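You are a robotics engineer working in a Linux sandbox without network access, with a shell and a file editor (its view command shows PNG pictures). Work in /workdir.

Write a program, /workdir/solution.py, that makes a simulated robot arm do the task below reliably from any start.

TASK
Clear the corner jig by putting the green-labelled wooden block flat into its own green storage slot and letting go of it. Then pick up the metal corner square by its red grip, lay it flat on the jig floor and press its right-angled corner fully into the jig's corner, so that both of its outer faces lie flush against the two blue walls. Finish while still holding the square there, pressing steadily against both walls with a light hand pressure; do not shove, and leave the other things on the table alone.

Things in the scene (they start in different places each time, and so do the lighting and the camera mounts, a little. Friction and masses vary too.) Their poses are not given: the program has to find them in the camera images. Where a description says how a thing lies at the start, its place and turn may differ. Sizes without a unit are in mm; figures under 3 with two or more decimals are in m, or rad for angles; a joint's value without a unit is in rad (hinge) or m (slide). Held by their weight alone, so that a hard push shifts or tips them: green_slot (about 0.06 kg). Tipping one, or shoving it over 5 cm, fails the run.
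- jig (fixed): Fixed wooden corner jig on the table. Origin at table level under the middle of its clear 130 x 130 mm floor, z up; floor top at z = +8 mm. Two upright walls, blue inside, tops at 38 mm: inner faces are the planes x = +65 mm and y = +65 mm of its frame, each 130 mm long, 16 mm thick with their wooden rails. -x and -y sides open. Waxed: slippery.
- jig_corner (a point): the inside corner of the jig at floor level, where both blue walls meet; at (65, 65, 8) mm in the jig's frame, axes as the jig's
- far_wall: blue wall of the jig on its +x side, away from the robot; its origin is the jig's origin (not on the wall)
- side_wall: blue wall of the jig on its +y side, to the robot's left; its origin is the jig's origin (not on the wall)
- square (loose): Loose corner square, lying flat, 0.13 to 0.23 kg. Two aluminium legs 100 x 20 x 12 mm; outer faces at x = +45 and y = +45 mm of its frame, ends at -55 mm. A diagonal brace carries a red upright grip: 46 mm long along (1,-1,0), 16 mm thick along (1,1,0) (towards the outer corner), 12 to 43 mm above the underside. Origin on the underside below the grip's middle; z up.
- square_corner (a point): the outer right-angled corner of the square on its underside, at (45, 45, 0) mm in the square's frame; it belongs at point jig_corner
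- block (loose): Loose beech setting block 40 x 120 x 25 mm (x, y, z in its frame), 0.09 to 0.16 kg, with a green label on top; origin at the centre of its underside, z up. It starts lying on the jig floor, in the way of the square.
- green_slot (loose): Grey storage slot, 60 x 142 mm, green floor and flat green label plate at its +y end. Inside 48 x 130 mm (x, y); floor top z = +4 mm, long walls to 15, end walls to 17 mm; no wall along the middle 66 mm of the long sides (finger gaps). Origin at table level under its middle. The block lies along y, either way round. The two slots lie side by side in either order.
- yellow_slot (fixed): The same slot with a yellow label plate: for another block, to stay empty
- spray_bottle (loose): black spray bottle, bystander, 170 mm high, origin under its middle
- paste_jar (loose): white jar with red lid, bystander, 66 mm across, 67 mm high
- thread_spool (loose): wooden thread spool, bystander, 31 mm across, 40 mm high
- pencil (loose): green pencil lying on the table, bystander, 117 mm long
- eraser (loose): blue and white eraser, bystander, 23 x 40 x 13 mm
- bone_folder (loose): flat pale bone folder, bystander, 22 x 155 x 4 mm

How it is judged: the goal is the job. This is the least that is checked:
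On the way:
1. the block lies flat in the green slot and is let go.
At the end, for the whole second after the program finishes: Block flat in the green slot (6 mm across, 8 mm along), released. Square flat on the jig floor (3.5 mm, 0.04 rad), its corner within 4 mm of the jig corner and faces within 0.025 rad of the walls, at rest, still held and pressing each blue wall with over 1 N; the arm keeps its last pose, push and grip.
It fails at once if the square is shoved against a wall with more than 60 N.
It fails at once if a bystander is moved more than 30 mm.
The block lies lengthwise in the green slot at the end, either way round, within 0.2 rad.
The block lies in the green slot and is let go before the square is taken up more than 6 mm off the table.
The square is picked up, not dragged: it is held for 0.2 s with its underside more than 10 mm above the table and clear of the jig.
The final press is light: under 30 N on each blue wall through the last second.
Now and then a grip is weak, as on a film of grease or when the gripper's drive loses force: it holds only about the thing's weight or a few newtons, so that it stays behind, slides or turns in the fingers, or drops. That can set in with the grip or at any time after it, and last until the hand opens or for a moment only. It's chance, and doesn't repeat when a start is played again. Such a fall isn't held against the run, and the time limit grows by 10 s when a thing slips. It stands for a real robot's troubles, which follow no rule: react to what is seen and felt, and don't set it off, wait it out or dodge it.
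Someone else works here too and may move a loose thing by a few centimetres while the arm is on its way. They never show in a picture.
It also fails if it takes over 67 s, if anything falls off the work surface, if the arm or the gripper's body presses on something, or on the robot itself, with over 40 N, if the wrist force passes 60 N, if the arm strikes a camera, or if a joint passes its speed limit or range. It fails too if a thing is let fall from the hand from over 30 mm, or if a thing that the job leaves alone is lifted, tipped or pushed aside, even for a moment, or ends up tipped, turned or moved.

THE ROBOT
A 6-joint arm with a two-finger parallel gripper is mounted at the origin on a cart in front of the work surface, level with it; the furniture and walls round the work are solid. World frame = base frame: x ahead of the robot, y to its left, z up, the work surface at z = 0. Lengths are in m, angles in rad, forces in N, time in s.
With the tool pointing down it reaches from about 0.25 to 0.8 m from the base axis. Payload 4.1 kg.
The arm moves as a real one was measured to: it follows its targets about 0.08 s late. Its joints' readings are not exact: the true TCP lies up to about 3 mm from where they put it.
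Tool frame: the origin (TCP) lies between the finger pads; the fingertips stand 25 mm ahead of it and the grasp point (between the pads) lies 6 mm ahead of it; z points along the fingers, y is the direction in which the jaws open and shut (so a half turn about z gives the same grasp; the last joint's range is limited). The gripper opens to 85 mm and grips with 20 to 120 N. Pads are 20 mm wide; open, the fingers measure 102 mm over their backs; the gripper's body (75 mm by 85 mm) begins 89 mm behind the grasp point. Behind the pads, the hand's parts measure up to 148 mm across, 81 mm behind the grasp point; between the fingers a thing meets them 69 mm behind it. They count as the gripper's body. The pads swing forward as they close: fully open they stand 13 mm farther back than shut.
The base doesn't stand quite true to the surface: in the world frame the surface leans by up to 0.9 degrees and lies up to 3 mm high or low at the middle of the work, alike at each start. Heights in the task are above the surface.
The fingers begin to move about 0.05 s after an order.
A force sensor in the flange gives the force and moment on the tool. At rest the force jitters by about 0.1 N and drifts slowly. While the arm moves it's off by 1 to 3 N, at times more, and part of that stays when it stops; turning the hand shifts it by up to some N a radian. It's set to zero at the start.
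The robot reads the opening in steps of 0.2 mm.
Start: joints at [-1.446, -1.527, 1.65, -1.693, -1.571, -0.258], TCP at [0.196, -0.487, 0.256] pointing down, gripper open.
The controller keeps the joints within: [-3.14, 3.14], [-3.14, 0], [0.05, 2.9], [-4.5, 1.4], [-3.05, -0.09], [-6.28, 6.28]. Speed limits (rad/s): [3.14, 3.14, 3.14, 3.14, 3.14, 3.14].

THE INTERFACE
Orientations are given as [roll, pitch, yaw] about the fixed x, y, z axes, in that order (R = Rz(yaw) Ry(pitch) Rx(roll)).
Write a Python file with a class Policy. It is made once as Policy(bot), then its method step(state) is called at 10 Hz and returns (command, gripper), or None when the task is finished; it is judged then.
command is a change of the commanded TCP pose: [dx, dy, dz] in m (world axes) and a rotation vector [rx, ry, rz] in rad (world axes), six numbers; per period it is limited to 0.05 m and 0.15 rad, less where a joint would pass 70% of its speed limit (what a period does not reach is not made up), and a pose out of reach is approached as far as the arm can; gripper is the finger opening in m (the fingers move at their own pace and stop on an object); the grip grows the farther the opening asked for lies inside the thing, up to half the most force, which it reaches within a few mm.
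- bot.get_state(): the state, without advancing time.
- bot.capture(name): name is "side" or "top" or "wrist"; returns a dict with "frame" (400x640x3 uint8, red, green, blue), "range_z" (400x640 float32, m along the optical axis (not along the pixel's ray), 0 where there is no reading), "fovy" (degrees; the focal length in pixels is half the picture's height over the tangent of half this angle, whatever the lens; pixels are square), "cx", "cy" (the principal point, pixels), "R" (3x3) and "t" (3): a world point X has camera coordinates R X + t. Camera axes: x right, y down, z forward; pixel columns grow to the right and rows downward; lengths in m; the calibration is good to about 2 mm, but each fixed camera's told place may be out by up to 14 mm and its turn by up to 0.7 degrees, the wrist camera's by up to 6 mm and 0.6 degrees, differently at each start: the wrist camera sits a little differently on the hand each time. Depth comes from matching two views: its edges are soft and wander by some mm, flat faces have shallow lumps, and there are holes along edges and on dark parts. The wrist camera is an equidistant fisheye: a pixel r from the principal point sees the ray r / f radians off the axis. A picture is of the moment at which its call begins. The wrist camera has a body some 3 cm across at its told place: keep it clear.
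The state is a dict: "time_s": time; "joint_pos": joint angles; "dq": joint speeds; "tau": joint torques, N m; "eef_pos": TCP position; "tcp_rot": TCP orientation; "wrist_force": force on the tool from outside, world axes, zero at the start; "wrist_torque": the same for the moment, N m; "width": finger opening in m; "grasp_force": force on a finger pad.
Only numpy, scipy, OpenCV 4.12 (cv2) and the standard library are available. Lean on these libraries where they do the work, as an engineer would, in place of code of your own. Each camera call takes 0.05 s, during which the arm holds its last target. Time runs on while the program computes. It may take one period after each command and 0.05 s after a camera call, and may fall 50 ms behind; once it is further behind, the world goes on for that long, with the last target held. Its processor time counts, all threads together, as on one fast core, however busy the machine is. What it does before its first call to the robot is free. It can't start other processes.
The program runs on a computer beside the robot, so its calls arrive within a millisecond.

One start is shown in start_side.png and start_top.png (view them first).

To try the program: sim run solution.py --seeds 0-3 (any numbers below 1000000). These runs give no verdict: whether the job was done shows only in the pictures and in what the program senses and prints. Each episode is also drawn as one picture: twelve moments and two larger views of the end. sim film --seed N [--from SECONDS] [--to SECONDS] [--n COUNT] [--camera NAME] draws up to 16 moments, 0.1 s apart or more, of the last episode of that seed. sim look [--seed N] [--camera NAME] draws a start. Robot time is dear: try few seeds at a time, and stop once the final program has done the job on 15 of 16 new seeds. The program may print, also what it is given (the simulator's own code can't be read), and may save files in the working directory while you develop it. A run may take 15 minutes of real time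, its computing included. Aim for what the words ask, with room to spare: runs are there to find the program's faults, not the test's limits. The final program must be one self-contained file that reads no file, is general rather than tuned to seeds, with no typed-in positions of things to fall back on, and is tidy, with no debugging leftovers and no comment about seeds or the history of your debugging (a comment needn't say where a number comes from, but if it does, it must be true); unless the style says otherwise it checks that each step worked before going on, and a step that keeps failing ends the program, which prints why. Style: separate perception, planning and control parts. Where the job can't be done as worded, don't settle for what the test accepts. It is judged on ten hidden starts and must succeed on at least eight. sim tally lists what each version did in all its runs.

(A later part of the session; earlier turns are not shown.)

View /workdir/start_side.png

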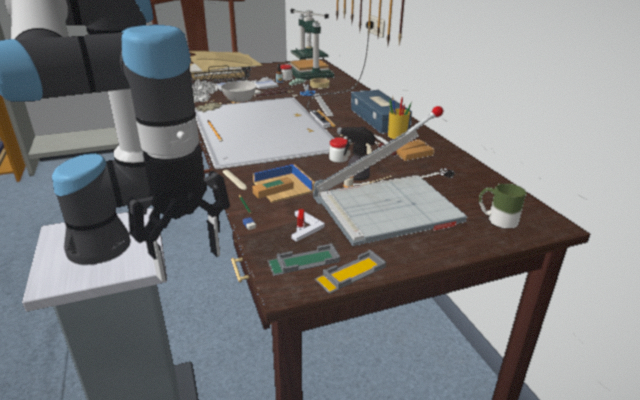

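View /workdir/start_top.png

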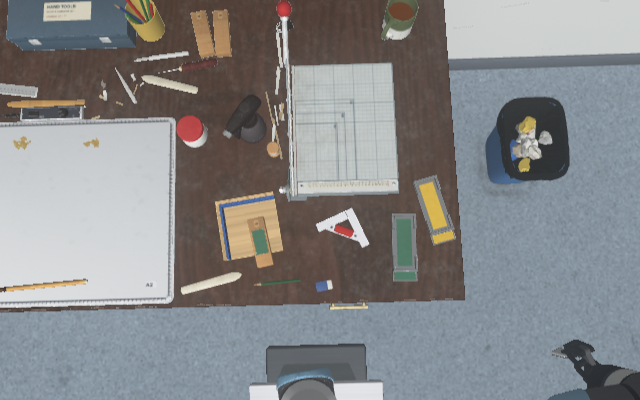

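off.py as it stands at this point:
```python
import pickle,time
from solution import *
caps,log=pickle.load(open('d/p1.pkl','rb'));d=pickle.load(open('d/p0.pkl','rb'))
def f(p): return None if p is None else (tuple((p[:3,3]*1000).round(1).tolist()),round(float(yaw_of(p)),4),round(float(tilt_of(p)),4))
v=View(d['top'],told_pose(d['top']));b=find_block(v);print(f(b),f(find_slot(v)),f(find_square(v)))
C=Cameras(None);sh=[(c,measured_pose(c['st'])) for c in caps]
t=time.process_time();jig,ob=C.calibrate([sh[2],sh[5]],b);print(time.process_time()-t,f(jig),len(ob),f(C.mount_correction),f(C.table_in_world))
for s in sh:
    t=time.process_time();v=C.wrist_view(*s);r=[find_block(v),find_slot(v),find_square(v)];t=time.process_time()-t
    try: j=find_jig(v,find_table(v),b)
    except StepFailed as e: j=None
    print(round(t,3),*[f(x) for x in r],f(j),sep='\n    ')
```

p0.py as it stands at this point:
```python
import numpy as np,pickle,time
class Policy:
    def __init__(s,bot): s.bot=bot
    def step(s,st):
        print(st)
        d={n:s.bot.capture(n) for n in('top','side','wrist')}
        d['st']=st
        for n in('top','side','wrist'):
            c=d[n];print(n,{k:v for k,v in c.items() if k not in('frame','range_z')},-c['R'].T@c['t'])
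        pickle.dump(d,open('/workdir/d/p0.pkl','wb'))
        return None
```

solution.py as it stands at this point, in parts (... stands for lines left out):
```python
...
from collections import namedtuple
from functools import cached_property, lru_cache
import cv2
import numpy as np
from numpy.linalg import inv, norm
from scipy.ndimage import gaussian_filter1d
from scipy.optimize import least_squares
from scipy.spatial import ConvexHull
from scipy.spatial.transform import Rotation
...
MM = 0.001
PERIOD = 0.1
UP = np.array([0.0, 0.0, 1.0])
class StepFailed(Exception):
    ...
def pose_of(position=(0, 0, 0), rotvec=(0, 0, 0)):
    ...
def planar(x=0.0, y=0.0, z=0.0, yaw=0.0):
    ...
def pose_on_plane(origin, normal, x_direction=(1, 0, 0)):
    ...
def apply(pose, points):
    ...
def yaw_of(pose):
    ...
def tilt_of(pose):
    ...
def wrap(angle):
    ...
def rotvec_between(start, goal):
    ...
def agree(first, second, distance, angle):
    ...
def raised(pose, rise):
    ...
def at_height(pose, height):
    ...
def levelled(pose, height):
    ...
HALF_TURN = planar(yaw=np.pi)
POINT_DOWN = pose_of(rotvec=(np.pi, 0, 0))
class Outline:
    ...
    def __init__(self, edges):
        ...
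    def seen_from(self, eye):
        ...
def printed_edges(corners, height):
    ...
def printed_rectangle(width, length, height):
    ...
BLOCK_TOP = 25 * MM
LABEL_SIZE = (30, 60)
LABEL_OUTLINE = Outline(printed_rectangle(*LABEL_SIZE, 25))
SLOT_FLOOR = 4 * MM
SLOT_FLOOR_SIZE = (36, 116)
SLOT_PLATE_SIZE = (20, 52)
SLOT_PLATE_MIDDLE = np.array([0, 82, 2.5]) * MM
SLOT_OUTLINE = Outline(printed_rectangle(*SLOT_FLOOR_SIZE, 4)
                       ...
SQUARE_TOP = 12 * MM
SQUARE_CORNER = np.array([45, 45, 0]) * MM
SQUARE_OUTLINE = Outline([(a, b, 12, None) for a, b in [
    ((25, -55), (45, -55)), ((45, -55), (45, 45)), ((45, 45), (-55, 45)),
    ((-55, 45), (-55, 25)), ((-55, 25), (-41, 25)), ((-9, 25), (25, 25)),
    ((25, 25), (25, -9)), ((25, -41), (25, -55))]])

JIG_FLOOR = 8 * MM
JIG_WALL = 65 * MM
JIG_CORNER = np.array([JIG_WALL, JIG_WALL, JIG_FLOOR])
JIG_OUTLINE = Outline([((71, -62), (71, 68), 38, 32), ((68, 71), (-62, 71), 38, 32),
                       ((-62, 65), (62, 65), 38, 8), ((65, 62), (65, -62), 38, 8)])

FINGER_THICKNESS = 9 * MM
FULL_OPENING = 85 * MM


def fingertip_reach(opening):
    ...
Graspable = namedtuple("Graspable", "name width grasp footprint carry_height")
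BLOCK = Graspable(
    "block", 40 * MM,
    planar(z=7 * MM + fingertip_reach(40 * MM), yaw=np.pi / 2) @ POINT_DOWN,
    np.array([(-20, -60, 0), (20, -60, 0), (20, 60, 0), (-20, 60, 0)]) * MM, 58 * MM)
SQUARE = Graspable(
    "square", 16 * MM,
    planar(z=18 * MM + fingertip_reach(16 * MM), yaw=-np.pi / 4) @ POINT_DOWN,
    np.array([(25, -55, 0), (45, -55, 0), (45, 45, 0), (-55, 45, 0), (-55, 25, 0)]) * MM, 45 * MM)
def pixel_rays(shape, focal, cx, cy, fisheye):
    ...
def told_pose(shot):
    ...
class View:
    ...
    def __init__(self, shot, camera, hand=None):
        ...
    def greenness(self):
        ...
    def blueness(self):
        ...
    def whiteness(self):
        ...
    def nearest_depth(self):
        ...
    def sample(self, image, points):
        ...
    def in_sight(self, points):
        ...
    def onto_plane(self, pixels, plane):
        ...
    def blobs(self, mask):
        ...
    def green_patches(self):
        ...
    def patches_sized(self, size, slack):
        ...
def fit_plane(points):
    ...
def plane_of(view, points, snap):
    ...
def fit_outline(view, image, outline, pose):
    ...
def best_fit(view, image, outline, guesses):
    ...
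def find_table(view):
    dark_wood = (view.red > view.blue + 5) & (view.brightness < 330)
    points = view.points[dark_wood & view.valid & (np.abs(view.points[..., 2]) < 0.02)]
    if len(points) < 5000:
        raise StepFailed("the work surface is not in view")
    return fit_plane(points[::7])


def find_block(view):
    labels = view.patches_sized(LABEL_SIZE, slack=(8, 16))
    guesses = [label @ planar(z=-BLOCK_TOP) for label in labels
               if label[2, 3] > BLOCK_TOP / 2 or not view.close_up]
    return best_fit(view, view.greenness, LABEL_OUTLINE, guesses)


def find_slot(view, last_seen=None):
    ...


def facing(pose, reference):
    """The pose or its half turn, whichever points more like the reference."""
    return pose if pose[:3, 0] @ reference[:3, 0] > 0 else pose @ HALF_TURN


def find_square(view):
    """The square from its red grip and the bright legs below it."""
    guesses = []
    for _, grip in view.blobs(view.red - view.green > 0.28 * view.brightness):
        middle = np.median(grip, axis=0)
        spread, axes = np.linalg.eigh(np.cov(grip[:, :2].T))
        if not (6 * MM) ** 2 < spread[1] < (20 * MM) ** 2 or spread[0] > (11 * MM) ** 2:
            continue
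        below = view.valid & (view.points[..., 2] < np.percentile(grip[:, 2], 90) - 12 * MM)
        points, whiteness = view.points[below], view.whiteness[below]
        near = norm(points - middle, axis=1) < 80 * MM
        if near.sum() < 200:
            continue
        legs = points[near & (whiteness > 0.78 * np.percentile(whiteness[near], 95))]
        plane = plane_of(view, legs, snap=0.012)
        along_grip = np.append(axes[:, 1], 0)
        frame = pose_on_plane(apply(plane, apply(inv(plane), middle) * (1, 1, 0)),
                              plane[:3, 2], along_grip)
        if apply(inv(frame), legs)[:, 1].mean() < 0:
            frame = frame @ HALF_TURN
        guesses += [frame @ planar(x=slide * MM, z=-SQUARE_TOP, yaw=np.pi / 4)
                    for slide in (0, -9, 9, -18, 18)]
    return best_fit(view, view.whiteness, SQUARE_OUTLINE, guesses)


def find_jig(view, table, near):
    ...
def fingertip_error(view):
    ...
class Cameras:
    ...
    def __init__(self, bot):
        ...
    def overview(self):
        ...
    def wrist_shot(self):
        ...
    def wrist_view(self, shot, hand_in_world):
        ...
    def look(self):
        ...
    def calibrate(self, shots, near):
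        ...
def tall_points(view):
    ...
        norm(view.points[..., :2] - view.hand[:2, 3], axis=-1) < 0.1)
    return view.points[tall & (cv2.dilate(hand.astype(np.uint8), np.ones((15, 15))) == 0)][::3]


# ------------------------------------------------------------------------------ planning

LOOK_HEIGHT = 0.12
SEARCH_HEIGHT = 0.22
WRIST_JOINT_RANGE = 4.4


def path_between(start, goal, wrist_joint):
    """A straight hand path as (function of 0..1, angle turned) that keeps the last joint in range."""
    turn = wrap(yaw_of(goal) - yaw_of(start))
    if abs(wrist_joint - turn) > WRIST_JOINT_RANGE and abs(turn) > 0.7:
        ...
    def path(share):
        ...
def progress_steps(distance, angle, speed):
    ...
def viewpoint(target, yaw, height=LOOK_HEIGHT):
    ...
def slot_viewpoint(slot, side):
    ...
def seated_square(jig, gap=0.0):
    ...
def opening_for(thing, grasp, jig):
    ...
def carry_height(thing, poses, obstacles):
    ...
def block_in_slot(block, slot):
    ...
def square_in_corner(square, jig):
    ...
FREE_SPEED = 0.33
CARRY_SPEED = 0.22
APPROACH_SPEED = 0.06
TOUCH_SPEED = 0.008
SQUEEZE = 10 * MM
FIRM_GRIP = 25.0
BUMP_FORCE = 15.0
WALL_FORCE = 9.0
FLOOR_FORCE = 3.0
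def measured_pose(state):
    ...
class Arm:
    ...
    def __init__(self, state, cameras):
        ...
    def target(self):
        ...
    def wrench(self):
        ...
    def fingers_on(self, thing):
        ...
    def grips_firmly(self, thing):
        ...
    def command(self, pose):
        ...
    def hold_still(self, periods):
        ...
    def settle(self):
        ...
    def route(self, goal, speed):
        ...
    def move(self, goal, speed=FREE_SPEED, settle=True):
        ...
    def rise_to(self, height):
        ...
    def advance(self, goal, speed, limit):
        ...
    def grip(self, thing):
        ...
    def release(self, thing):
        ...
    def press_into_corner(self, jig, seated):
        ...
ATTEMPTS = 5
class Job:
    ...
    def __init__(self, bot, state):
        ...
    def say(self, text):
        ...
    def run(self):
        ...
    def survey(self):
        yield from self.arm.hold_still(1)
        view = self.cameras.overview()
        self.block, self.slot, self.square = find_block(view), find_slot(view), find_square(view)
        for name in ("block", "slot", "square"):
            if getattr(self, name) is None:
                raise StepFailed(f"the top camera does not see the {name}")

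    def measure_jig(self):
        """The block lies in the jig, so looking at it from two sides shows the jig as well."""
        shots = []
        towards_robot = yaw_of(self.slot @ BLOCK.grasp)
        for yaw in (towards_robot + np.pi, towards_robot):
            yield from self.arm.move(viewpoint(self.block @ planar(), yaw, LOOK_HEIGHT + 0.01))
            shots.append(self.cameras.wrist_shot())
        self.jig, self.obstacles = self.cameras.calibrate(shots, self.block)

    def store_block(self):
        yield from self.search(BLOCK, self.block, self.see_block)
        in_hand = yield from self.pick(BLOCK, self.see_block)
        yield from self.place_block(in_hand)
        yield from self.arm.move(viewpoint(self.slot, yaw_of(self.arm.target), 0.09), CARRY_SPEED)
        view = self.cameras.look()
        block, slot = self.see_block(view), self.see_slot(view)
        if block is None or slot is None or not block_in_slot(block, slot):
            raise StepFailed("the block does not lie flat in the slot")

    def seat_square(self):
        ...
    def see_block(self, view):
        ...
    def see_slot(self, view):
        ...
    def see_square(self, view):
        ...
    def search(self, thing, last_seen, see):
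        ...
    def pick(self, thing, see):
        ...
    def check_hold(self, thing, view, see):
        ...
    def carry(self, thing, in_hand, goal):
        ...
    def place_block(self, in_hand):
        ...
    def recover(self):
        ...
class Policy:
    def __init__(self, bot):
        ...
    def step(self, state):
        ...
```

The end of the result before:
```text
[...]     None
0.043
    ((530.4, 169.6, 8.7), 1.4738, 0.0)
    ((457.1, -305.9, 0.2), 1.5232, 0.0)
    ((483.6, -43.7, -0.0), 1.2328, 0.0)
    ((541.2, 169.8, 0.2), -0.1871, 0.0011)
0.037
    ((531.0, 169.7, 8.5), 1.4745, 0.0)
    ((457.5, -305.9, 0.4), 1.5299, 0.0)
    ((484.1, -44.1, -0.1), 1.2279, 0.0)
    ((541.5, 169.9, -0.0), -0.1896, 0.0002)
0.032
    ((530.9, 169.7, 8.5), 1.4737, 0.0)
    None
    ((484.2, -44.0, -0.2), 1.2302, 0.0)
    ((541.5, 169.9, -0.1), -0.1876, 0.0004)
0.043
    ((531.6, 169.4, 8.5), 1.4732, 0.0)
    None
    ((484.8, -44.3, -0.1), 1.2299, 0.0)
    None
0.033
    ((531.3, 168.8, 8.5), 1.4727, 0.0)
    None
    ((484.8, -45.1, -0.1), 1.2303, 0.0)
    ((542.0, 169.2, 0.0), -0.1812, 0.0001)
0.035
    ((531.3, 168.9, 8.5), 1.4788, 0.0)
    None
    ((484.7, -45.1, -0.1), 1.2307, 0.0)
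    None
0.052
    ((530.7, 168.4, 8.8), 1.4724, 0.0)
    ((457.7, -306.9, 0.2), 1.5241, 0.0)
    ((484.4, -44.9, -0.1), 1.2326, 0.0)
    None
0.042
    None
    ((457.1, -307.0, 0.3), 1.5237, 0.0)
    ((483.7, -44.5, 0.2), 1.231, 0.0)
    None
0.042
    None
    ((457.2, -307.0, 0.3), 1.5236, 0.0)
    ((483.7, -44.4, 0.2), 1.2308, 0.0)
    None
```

```bash
cd /workdir; cat >> off.py <<'E'
o=[]
for i in (2,3,5,6):
    v=C.wrist_view(*sh[i]);j=planar(.5415,.1697,0,-.187)
    a=np.arange(.085,-.075,-.00025);x,y=np.meshgrid(a,a,indexing='ij')
    for z in(.038,.008):
        X=apply(j,np.dstack([x,y,x*0+z]));im=np.dstack([v.sample(c,X) for c in(v.blue,v.green,v.red)]).astype('u1')
        for q in(.065,.071): k=int(round((.085-q)/.00025));im[k,::3]=(0,0,255);im[::3,k]=(0,0,255)
        o.append(im)
cv2.imwrite('m.png',np.vstack([np.hstack([o[0],o[2],o[4]]),np.hstack([o[1],o[3],o[5]])]))
E
python3 off.py >/dev/null
```

View /workdir/m.png

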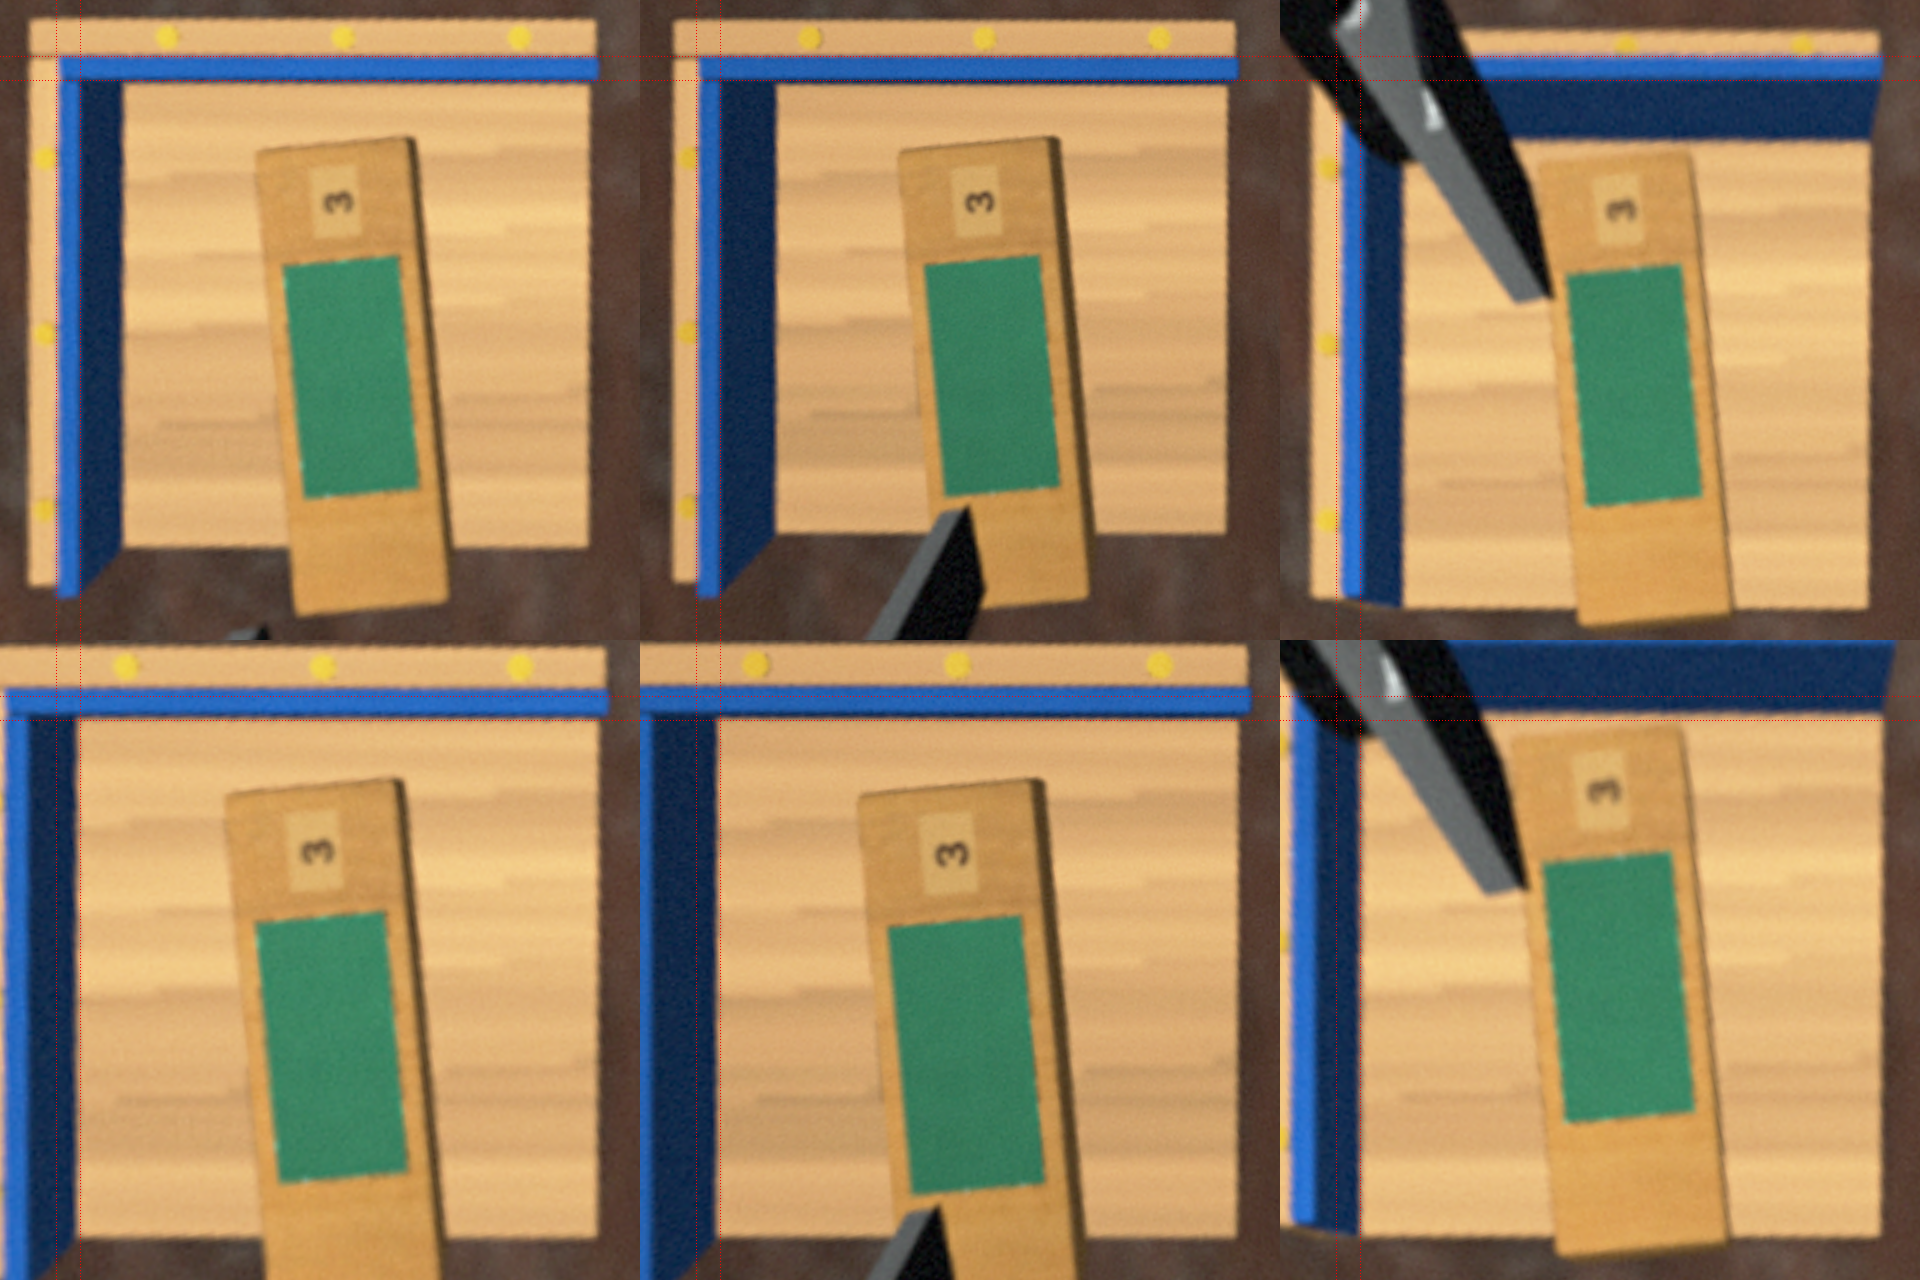

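```bash
cd /workdir; python3 - <<'E'
s=open('solution.py').read()
s=s.replace("((71, -62), (71, 68), 38, 32), ((68, 71), (-62, 71), 38, 32)","((70, -62), (70, 68), 38, 32), ((68, 70), (-62, 70), 38, 32)")
a=s.index('        """The block lies in the jig, so');b=s.index('    def store_block')
s=s[:a]+'''        """Look at the jig, which the block lies in, from two opposite sides."""
        yaw = yaw_of(self.slot @ BLOCK.grasp)
        yield from self.arm.move(viewpoint(self.block, yaw + np.pi, JIG_LOOK_HEIGHT))
        first = self.cameras.wrist_shot()
        view = self.cameras.wrist_view(*first)
        rough = find_jig(view, find_table(view), self.block)
        yield from self.arm.move(viewpoint(rough @ planar(-0.02, 0.035), yaw, JIG_LOOK_HEIGHT))
        self.jig, self.obstacles = self.cameras.calibrate([first, self.cameras.wrist_shot()], rough)

'''+s[b:]
s=s.replace("SEARCH_HEIGHT = 0.22\n","JIG_LOOK_HEIGHT = 0.14\nSEARCH_HEIGHT = 0.22\n",1)
open('solution.py','w').write(s)
E
python3 off.py | grep -n "541\|542"
cat > tail.py <<'E'

# ---- dev logging
import pickle,os,time as _t
def _f(p): return None if p is None else (tuple((p[:3,3]*1000).round(1).tolist()),round(float(yaw_of(p)),4),round(float(tilt_of(p)),4))
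_P=Policy
_shots=[];_log=[];_now=[0]
def _wrapfind(n):
    g=globals()[n]
    def h(v,*a):
        r=g(v,*a)
        if VERB: print(f'   {_now[0]:.1f}',n,_f(r),'inhand',_f(inv(v.hand)@r@(SQUARE if n=='find_square' else BLOCK).grasp) if r is not None and v.close_up and norm((r-v.hand)[:3,3])<.045 else '')
        return r
    globals()[n]=h
VERB=True
for _n in('find_block','find_slot','find_square'): _wrapfind(_n)
_wv=Cameras.look
def _look(s):
    sh=s.wrist_shot();v=s.wrist_view(*sh);_shots.append((_now[0],sh[0],v.camera,v.hand));return v
Cameras.look=_look
class Policy(_P):
    def step(s,st):
        _now[0]=st['time_s']
        r=_P.step(s,st);a=s.job.arm
        _log.append((st,a.target,a.wrench,a.opening,inv(s.job.cameras.table_in_world)@measured_pose(st)))
        if r is None:
            print('mount',_f(s.job.cameras.mount_correction),'table',_f(s.job.cameras.table_in_world),'jig',_f(s.job.jig))
            k=len([x for x in os.listdir('/workdir/d') if x.startswith('r')])
            pickle.dump((_shots,_log,s.job.jig),open(f'/workdir/d/r{k}_{int(s.job.jig[0,3]*1e4)}.pkl','wb'));print('saved',k,int(s.job.jig[0,3]*1e4))
        return r
E
cat solution.py tail.py > dev.py; sim run dev.py --seeds 0
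```

```text
2:0.685916497 ((542.8, 169.8, 0.0), -0.1874, 0.0) 840 ((3.3, -2.8, 0.6), -0.0, 0.0087) ((-0.0, -0.0, 0.2), -0.0, 0.0145)
12:    ((542.1, 170.2, 0.3), -0.189, 0.0011)
17:    ((542.7, 169.9, -0.0), -0.1892, 0.0002)
22:    ((542.7, 170.0, -0.0), -0.1894, 0.0003)
27:    ((542.8, 170.0, -0.0), -0.1885, 0.0002)
32:    ((542.8, 169.8, 0.0), -0.1874, 0.0001)
37:    ((542.5, 169.9, -0.0), -0.1851, 0.0)
42:    ((542.1, 169.7, 0.3), -0.1874, 0.0011)
seed 0: ran (29.02 s, 0.17 s of it while the program computed)
  peaks (forces smoothed over 0.04 s; joint_speed as a share of its limit): {'wrist_N': 12.01, 'joint_speed': 0.54}
  printed:
       0.1 find_block ((540.6, 167.7, 15.1), 1.4681, 0.0) inhand 
       0.1 find_slot ((460.4, -307.4, -0.9), 1.5047, 0.0) inhand 
       0.1 find_square ((490.0, -44.6, 3.0), 1.2274, 0.0) inhand 
      0.1 s  survey the table: done
      5.9 s  measure the jig: done
       6.8 find_block ((531.3, 169.0, 8.6), 1.4741, 0.0) inhand 
       7.7 find_block ((531.1, 169.2, 8.6), 1.4757, 0.0) inhand 
       10.2 find_block ((531.0, 169.2, 57.2), 1.4738, 0.0) inhand ((0.1, -0.1, 0.8), 0.0019, 0.0002)
       12.7 find_block ((485.2, -233.9, 57.9), 1.5053, 0.0) inhand ((0.1, -0.1, 0.8), 0.0012, 0.0004)
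       12.7 find_slot ((457.1, -306.5, 0.2), 1.5234, 0.0) inhand 
       13.9 find_block ((457.1, -306.4, 30.0), 1.5219, 0.0) inhand ((0.1, -0.0, 0.8), 0.0026, 0.001)
       13.9 find_slot ((457.0, -306.3, 0.2), 1.5249, 0.0) inhand 
       16.6 find_block ((457.1, -306.4, 4.3), 1.5234, 0.0) inhand 
       16.6 find_slot ((457.2, -306.6, 0.2), 1.5221, 0.0) inhand 
     16.6 s  store the block: done
       19.8 find_square ((483.9, -44.1, -0.1), 1.231, 0.0) inhand 
       20.6 find_square ((483.9, -44.2, -0.1), 1.2313, 0.0) inhand 
       22.8 find_square ((483.8, -44.0, 44.5), 1.2323, 0.0) inhand ((-0.0, -0.1, 0.4), -0.0011, 0.0002)
       24.5 find_square ((542.7, 169.9, 44.7), -0.1877, 0.0) inhand ((-0.1, -0.0, 0.5), -0.0008, 0.0005)
       25.1 find_square ((556.9, 179.3, 15.7), -0.188, 0.0) inhand ((-0.1, -0.1, 0.5), -0.0005, 0.0013)
       27.7 find_square ((565.9, 185.4, 8.2), -0.1903, 0.0) inhand ((-0.1, 0.2, 0.5), 0.0004, 0.0045)
     27.7 s  seat the square: done
    mount ((3.4, -2.8, -0.1), -0.0, 0.0087) table ((-0.0, -0.0, 0.9), -0.0, 0.0143) jig ((543.0, 169.8, 0.0), -0.1877, 0.0)
    saved 0 5430
seed 0 drawn, picture: /workdir/pics/film_3_0.png
1 run
```

View /workdir/pics/film_3_0.png

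```bash
cd /workdir; cat > lg.py <<'E'
import sys,glob,pickle
from solution import *
sh,log,jig=pickle.load(open(glob.glob(f'd/r{sys.argv[1]}_*')[0],'rb'))
np.set_printoptions(suppress=True,linewidth=200)
for a,b in zip(sys.argv[2::2],sys.argv[3::2]):
  for st,t,w,o,m in log:
    if float(a)<=st['time_s']<=float(b): print(f"{st['time_s']:.2f}",((inv(jig)@t)[:3,3]*1000).round(2),((inv(jig)@m)[:3,3]*1000).round(2),round(yaw_of(t),4),(w[0]@jig[:3,:3]).round(1),w[1].round(2),round(o*1000),round(st['width']*1000,1),round(st['grasp_force'],1))
  print()
E
python3 lg.py 0 7.6 10.3 13.8 15.8 21.2 22.3 24.9 28
python3 -c "
import pickle,glob,cv2,numpy as np
sh=pickle.load(open(glob.glob('d/r0_*')[0],'rb'))[0]
o=[s[1]['frame'][...,::-1] for s in sh];o+=[o[0]*0]*(-len(o)%3)
cv2.imwrite('m.png',np.vstack([np.hstack(o[i:i+3]) for i in range(0,len(o),3)]))"
```

View /workdir/m.png

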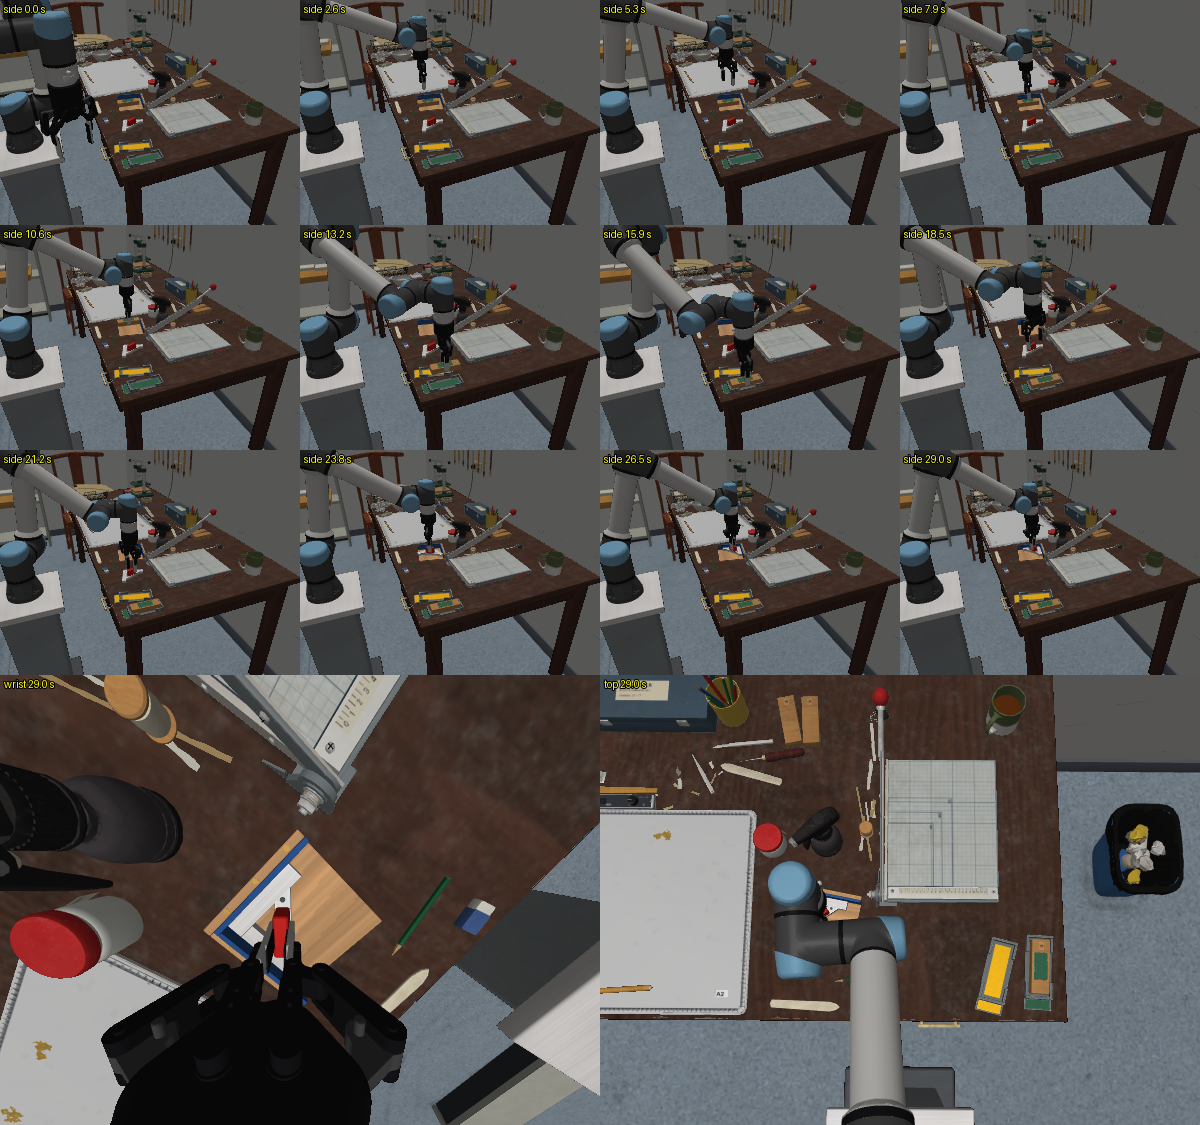

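```text
7.67 [-11.4   -2.98  76.28] [-11.43  -2.97  77.69] 3.0449 [ 6.6 -9.8 -0. ] [-0.4  -0.15  0.08] 66 66.0 0.0
7.82 [-11.41  -2.96  73.42] [-11.32  -2.97  77.27] 3.0451 [ 6.6 -9.7  0.4] [-0.41 -0.15  0.08] 66 66.0 0.0
7.92 [-11.43  -2.94  69.13] [-11.32  -2.97  75.38] 3.0452 [ 6.3 -9.4  0.7] [-0.41 -0.15  0.08] 66 66.0 0.0
8.02 [-11.46  -2.91  63.41] [-11.37  -2.96  72.  ] 3.0455 [  6.2 -10.4   0.7] [-0.41 -0.14  0.08] 66 66.0 0.0
8.12 [-11.48  -2.88  57.69] [-11.41  -2.93  67.22] 3.0457 [  5.9 -10.1   0.7] [-0.41 -0.13  0.08] 66 66.0 0.0
8.22 [-11.51  -2.85  51.97] [-11.43  -2.89  61.57] 3.0459 [  5.7 -10.1   0.7] [-0.41 -0.13  0.07] 66 66.0 0.0
8.32 [-11.53  -2.82  46.25] [-11.47  -2.89  55.82] 3.0462 [  6.1 -10.2   0.7] [-0.41 -0.13  0.08] 66 66.0 0.0
8.42 [-11.55  -2.79  41.96] [-11.5   -2.85  50.13] 3.0464 [  5.9 -10.2   0.6] [-0.41 -0.12  0.07] 66 66.0 0.0
8.52 [-11.57  -2.78  39.1 ] [-11.52  -2.81  44.93] 3.0465 [  5.9 -10.1   0.2] [-0.42 -0.13  0.08] 66 66.0 0.0
8.62 [-11.57  -2.77  37.68] [-11.59  -2.8   41.07] 3.0465 [  6.2 -10.9   0.1] [-0.41 -0.13  0.08] 66 66.0 0.0
8.72 [-11.57  -2.77  37.68] [-11.64  -2.81  38.64] 3.0465 [  6.2 -10.3   0.6] [-0.42 -0.13  0.08] 66 66.0 0.0
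8.82 [-11.57  -2.77  37.68] [-11.62  -2.8   37.67] 3.0465 [  6. -10.  -0.] [-0.41 -0.13  0.07] 30 66.0 0.0
8.92 [-11.57  -2.77  37.68] [-11.56  -2.8   37.68] 3.0465 [  6.1 -10.2   0.2] [-0.41 -0.14  0.07] 30 60.1 0.0
9.02 [-11.57  -2.77  37.68] [-11.55  -2.76  37.7 ] 3.0465 [  6.2 -10.    0.4] [-0.41 -0.14  0.08] 30 45.2 0.0
9.12 [-11.57  -2.77  37.68] [-11.08  -2.64  38.33] 3.0465 [  5.8 -10.3   7.5] [-0.43 -0.02  0.08] 30 36.1 61.4
9.22 [-11.57  -2.77  40.15] [-11.1   -2.62  38.3 ] 3.0465 [  5.7 -10.3   8.1] [-0.38  0.02  0.08] 30 36.1 61.5
9.32 [-11.57  -2.77  45.09] [-11.55  -2.8   38.69] 3.0465 [  6.1 -10.2  -1.6] [-0.42 -0.1   0.07] 30 36.1 60.7
9.42 [-11.57  -2.77  52.51] [-11.72  -2.86  41.7 ] 3.0465 [  6.1 -10.4  -1.7] [-0.42 -0.14  0.08] 30 36.1 60.7
9.52 [-11.57  -2.77  62.4 ] [-11.74  -2.85  47.38] 3.0465 [  6.  -10.3  -2.1] [-0.41 -0.14  0.08] 30 36.1 60.7
9.62 [-11.57  -2.77  72.29] [-11.72  -2.82  55.61] 3.0465 [  6.9 -10.2  -1.6] [-0.41 -0.14  0.08] 30 36.1 60.7
9.72 [-11.57  -2.77  79.7 ] [-11.58  -2.8   65.49] 3.0465 [  5.8 -10.4  -2. ] [-0.41 -0.14  0.08] 30 36.1 60.7
9.82 [-11.57  -2.77  84.65] [-11.53  -2.75  74.56] 3.0465 [  6.5 -10.   -1.5] [-0.41 -0.15  0.07] 30 36.1 60.7
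9.92 [-11.57  -2.77  87.12] [-11.53  -2.78  81.2 ] 3.0465 [  6.1 -10.1  -1.2] [-0.41 -0.14  0.07] 30 36.1 60.7
10.02 [-11.57  -2.77  87.12] [-11.55  -2.75  85.35] 3.0465 [  5.6 -10.3  -1.7] [-0.41 -0.13  0.07] 30 36.1 60.7
10.12 [-11.57  -2.77  87.12] [-11.54  -2.76  87.03] 3.0465 [ 6.5 -9.9 -1.3] [-0.4  -0.14  0.07] 30 36.1 60.7
10.22 [-11.17  -8.09  87.13] [-11.6   -2.79  87.06] 3.0469 [  6.1 -10.   -1.5] [-0.4  -0.13  0.08] 30 36.1 60.7

13.82 [   4.58 -483.91   60.08] [   4.32 -483.73   60.07] 3.0954 [ 6.4 -9.9 -1.5] [-0.39 -0.13  0.07] 30 36.1 60.7
13.92 [   4.58 -483.9    58.61] [   4.49 -483.84   59.9 ] 3.0955 [ 6.  -9.8 -0.8] [-0.39 -0.13  0.07] 30 36.1 60.7
14.07 [   4.56 -483.88   55.68] [   4.57 -483.89   59.47] 3.0959 [ 6.  -9.5 -0.5] [-0.4  -0.14  0.07] 30 36.1 60.7
14.17 [   4.54 -483.86   52.74] [   4.57 -483.87   57.55] 3.0963 [ 6.1 -9.5 -0.3] [-0.4  -0.14  0.07] 30 36.1 60.7
14.27 [   4.52 -483.84   49.8 ] [   4.52 -483.83   54.63] 3.0966 [  5.9 -10.3  -0.8] [-0.39 -0.13  0.06] 30 36.1 60.7
14.37 [   4.51 -483.82   46.87] [   4.48 -483.81   51.71] 3.097 [ 6.1 -9.8 -0.8] [-0.4  -0.14  0.07] 30 36.1 60.7
14.47 [   4.49 -483.8    43.93] [   4.46 -483.79   48.76] 3.0974 [  6.5 -10.   -0.6] [-0.41 -0.14  0.08] 30 36.1 60.7
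14.57 [   4.47 -483.78   41.  ] [   4.47 -483.77   45.83] 3.0977 [  6.3 -10.2  -0.6] [-0.4  -0.14  0.08] 30 36.1 60.7
14.67 [   4.45 -483.76   38.06] [   4.44 -483.76   42.9 ] 3.0981 [ 6.4 -9.8 -0.8] [-0.39 -0.15  0.08] 30 36.1 60.7
14.77 [   4.44 -483.75   36.59] [   4.4  -483.74   39.94] 3.0983 [ 6.5 -9.6 -0.6] [-0.41 -0.15  0.08] 30 36.1 60.7
14.87 [   4.44 -483.75   36.59] [   4.35 -483.69   37.52] 3.0983 [ 6.2 -9.9 -1.2] [-0.4  -0.14  0.07] 30 36.1 60.7
14.97 [   4.44 -483.75   36.26] [   4.33 -483.65   36.5 ] 3.0983 [  6.3 -10.   -0.8] [-0.4  -0.15  0.08] 30 36.1 60.7
15.07 [   4.44 -483.75   35.59] [   4.38 -483.69   36.37] 3.0983 [ 6.3 -9.8 -0.9] [-0.4  -0.14  0.07] 30 36.1 60.7
15.17 [   4.44 -483.75   34.92] [   4.39 -483.72   35.93] 3.0983 [ 5.9 -9.9 -0.7] [-0.41 -0.13  0.08] 30 36.1 60.7
15.27 [   4.44 -483.75   34.26] [   4.4  -483.69   35.29] 3.0983 [  6.4 -10.   -0.7] [-0.41 -0.14  0.08] 30 36.1 60.7
15.37 [   4.44 -483.75   33.59] [   4.4  -483.7    34.62] 3.0983 [ 6.2 -9.9 -1. ] [-0.41 -0.15  0.07] 30 36.1 60.7
15.47 [   4.44 -483.75   34.26] [   4.47 -483.75   34.09] 3.0983 [ 4.8 -9.2  6.4] [0.05 0.19 0.08] 30 36.1 61.4
15.57 [   4.44 -483.75   34.26] [   4.6  -483.85   34.15] 3.0983 [  6.8 -10.2   1. ] [-0.46 -0.28  0.07] 50 36.1 60.9
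15.67 [   4.44 -483.75   34.26] [   4.44 -483.72   34.2 ] 3.0983 [  6.4 -10.    0.2] [-0.41 -0.15  0.07] 50 42.2 0.0
15.77 [   4.44 -483.75   41.76] [   4.47 -483.76   34.28] 3.0983 [  6.5 -10.1   0.5] [-0.4  -0.15  0.08] 50 50.0 0.0

21.22 [ -18.12 -221.23   45.32] [ -18.1  -221.23   54.88] 0.4458 [-6.4 -7.5  0.9] [-0.22  0.29  0.09] 42 42.0 0.0
21.32 [ -18.12 -221.24   42.46] [ -18.1  -221.25   49.16] 0.4459 [-7.7 -6.8 -0. ] [-0.21  0.31  0.09] 42 42.0 0.0
21.42 [ -18.12 -221.24   42.46] [ -18.12 -221.24   44.57] 0.4459 [-7.1 -6.9  0.4] [-0.22  0.29  0.09] 42 42.0 0.0
21.52 [ -18.12 -221.24   42.46] [ -18.23 -221.22   42.5 ] 0.4459 [-7.2 -7.3  0.2] [-0.22  0.3   0.08] 6 42.0 0.0
21.62 [ -18.12 -221.24   42.46] [ -18.14 -221.25   42.43] 0.4459 [-7.2 -7.1 -0. ] [-0.22  0.29  0.09] 6 36.1 0.0
21.72 [ -18.12 -221.24   42.46] [ -18.1  -221.23   42.46] 0.4459 [-6.8 -7.1  0. ] [-0.22  0.29  0.09] 6 21.1 0.0
21.82 [ -18.12 -221.24   42.46] [ -17.81 -221.31   42.81] 0.4459 [-7.4 -7.4  5. ] [-0.27  0.43  0.09] 6 12.2 61.5
21.92 [ -18.12 -221.24   45.28] [ -17.83 -221.32   42.8 ] 0.4459 [-7.6 -7.3  5.5] [-0.22  0.43  0.1 ] 6 12.2 61.5
22.02 [ -18.12 -221.24   50.91] [ -18.26 -221.23   43.43] 0.4459 [-7.2 -7.2 -2.5] [-0.23  0.31  0.09] 6 12.2 60.8
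22.12 [ -18.12 -221.24   59.37] [ -18.34 -221.26   47.03] 0.4459 [-6.9 -7.5 -2.6] [-0.24  0.29  0.08] 6 12.2 60.8
22.22 [ -18.12 -221.24   70.64] [ -18.34 -221.22   53.53] 0.4459 [-7.1 -7.3 -2.6] [-0.24  0.29  0.08] 6 12.2 60.8

24.92 [12.08 11.88 59.02] [10.37 10.34 62.2 ] -0.9739 [-1.6 -0.  -2.2] [-0.01  0.05  0.01] 6 12.2 60.8
25.02 [12.08 11.88 59.02] [11.68 11.68 58.84] -0.9739 [-1.5 -0.1 -2.1] [-0.02  0.04 -0.  ] 6 12.2 60.8
25.12 [12.76 12.56 58.2 ] [11.89 11.82 58.71] -0.9739 [-1.6 -0.6 -1.7] [-0.03  0.07  0.01] 6 12.2 60.8
25.27 [14.13 13.94 56.57] [12.24 12.07 58.57] -0.9738 [-1.6 -0.6 -1.8] [-0.05  0.09  0.01] 6 12.2 60.8
25.37 [15.49 15.32 54.94] [13.13 13.01 57.48] -0.9737 [-1.9 -0.3 -1.5] [-0.04  0.08  0.01] 6 12.2 60.8
25.47 [16.86 16.69 53.31] [14.47 14.32 55.89] -0.9737 [-1.6 -0.1 -1.7] [-0.04  0.08  0.01] 6 12.2 60.8
25.57 [17.54 17.38 52.5 ] [15.81 15.72 54.23] -0.9736 [-1.6 -0.6 -2. ] [-0.04  0.09  0.01] 6 12.2 60.8
25.67 [17.54 17.38 52.5 ] [16.88 16.83 52.85] -0.9736 [-1.8 -0.3 -1.6] [-0.03  0.06  0.01] 6 12.2 60.8
25.77 [17.54 17.38 52.5 ] [17.36 17.29 52.31] -0.9736 [-1.7 -0.2 -1.3] [-0.03  0.07  0.  ] 6 12.2 60.8
25.87 [17.81 17.65 52.41] [17.4  17.36 52.3 ] -0.9736 [-2.  -0.2 -1.3] [-0.03  0.08  0.01] 6 12.2 60.8
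25.97 [18.08 17.92 52.32] [17.5  17.44 52.27] -0.9736 [-2.1 -0.4 -1. ] [-0.04  0.08  0.  ] 6 12.2 60.8
26.07 [18.36 18.18 52.24] [17.79 17.68 52.21] -0.9737 [-1.8 -0.3 -1. ] [-0.03  0.07  0.  ] 6 12.2 60.8
26.17 [18.63 18.45 52.15] [18.03 17.95 52.1 ] -0.9737 [-2.  -0.3 -1.3] [-0.04  0.08  0.01] 6 12.2 60.8
26.27 [18.9  18.71 52.05] [18.31 18.24 52.03] -0.9737 [-1.9 -0.5 -1.6] [-0.04  0.09  0.01] 6 12.2 60.8
26.37 [19.18 18.97 51.95] [18.61 18.47 51.95] -0.9737 [-1.9 -0.7 -1.7] [-0.04  0.08  0.  ] 6 12.2 60.8
26.47 [19.45 19.23 51.85] [18.88 18.75 51.85] -0.9737 [-1.7 -0.5 -1.6] [-0.05  0.09 -0.  ] 6 12.2 60.8
26.57 [19.72 19.49 51.75] [19.13 19.03 51.74] -0.9737 [-2.1 -0.6 -1.7] [-0.03  0.08  0.  ] 6 12.2 60.8
26.67 [19.97 19.75 51.64] [19.38 19.28 51.64] -0.9738 [-2.9 -0.6 -1.7] [-0.03  0.36 -0.04] 6 12.2 60.9
26.77 [20.18 19.96 51.55] [19.49 19.44 51.43] -0.974 [-4.1 -2.3 -1.4] [-0.4   0.87 -0.09] 6 12.2 60.9
26.87 [20.33 20.12 51.48] [19.56 19.5  51.23] -0.9742 [-6.1 -3.8 -0.7] [-0.77  1.44 -0.08] 6 12.2 61.0
26.97 [20.38 20.23 51.51] [19.62 19.56 51.15] -0.9744 [-9.  -5.7  2.8] [-1.15  2.39 -0.08] 6 12.2 61.3
27.07 [20.41 20.3  51.57] [19.66 19.59 51.14] -0.9745 [-10.1  -6.9   3.7] [-1.39  2.81 -0.05] 6 12.2 61.4
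27.17 [20.43 20.36 51.62] [19.69 19.62 51.15] -0.9746 [-10.3  -7.4   3.3] [-1.53  2.87 -0.05] 6 12.2 61.4
27.27 [20.46 20.41 51.66] [19.68 19.63 51.15] -0.9747 [-10.3  -7.5   3.1] [-1.62  2.86 -0.05] 6 12.2 61.4
27.37 [20.49 20.45 51.68] [19.67 19.65 51.16] -0.9748 [-10.   -7.9   2.5] [-1.7   2.89 -0.04] 6 12.2 61.3
27.47 [20.51 20.48 51.7 ] [19.68 19.67 51.15] -0.9749 [-10.4  -8.2   2.6] [-1.77  2.94 -0.03] 6 12.2 61.3
27.57 [20.53 20.5  51.73] [19.71 19.7  51.18] -0.975 [-10.4  -8.5   2.7] [-1.83  2.99 -0.03] 6 12.2 61.3
27.67 [20.53 20.5  51.73] [19.71 19.68 51.18] -0.975 [-10.6  -8.5   2.3] [-1.86  3.   -0.02] 6 12.2 61.3
```

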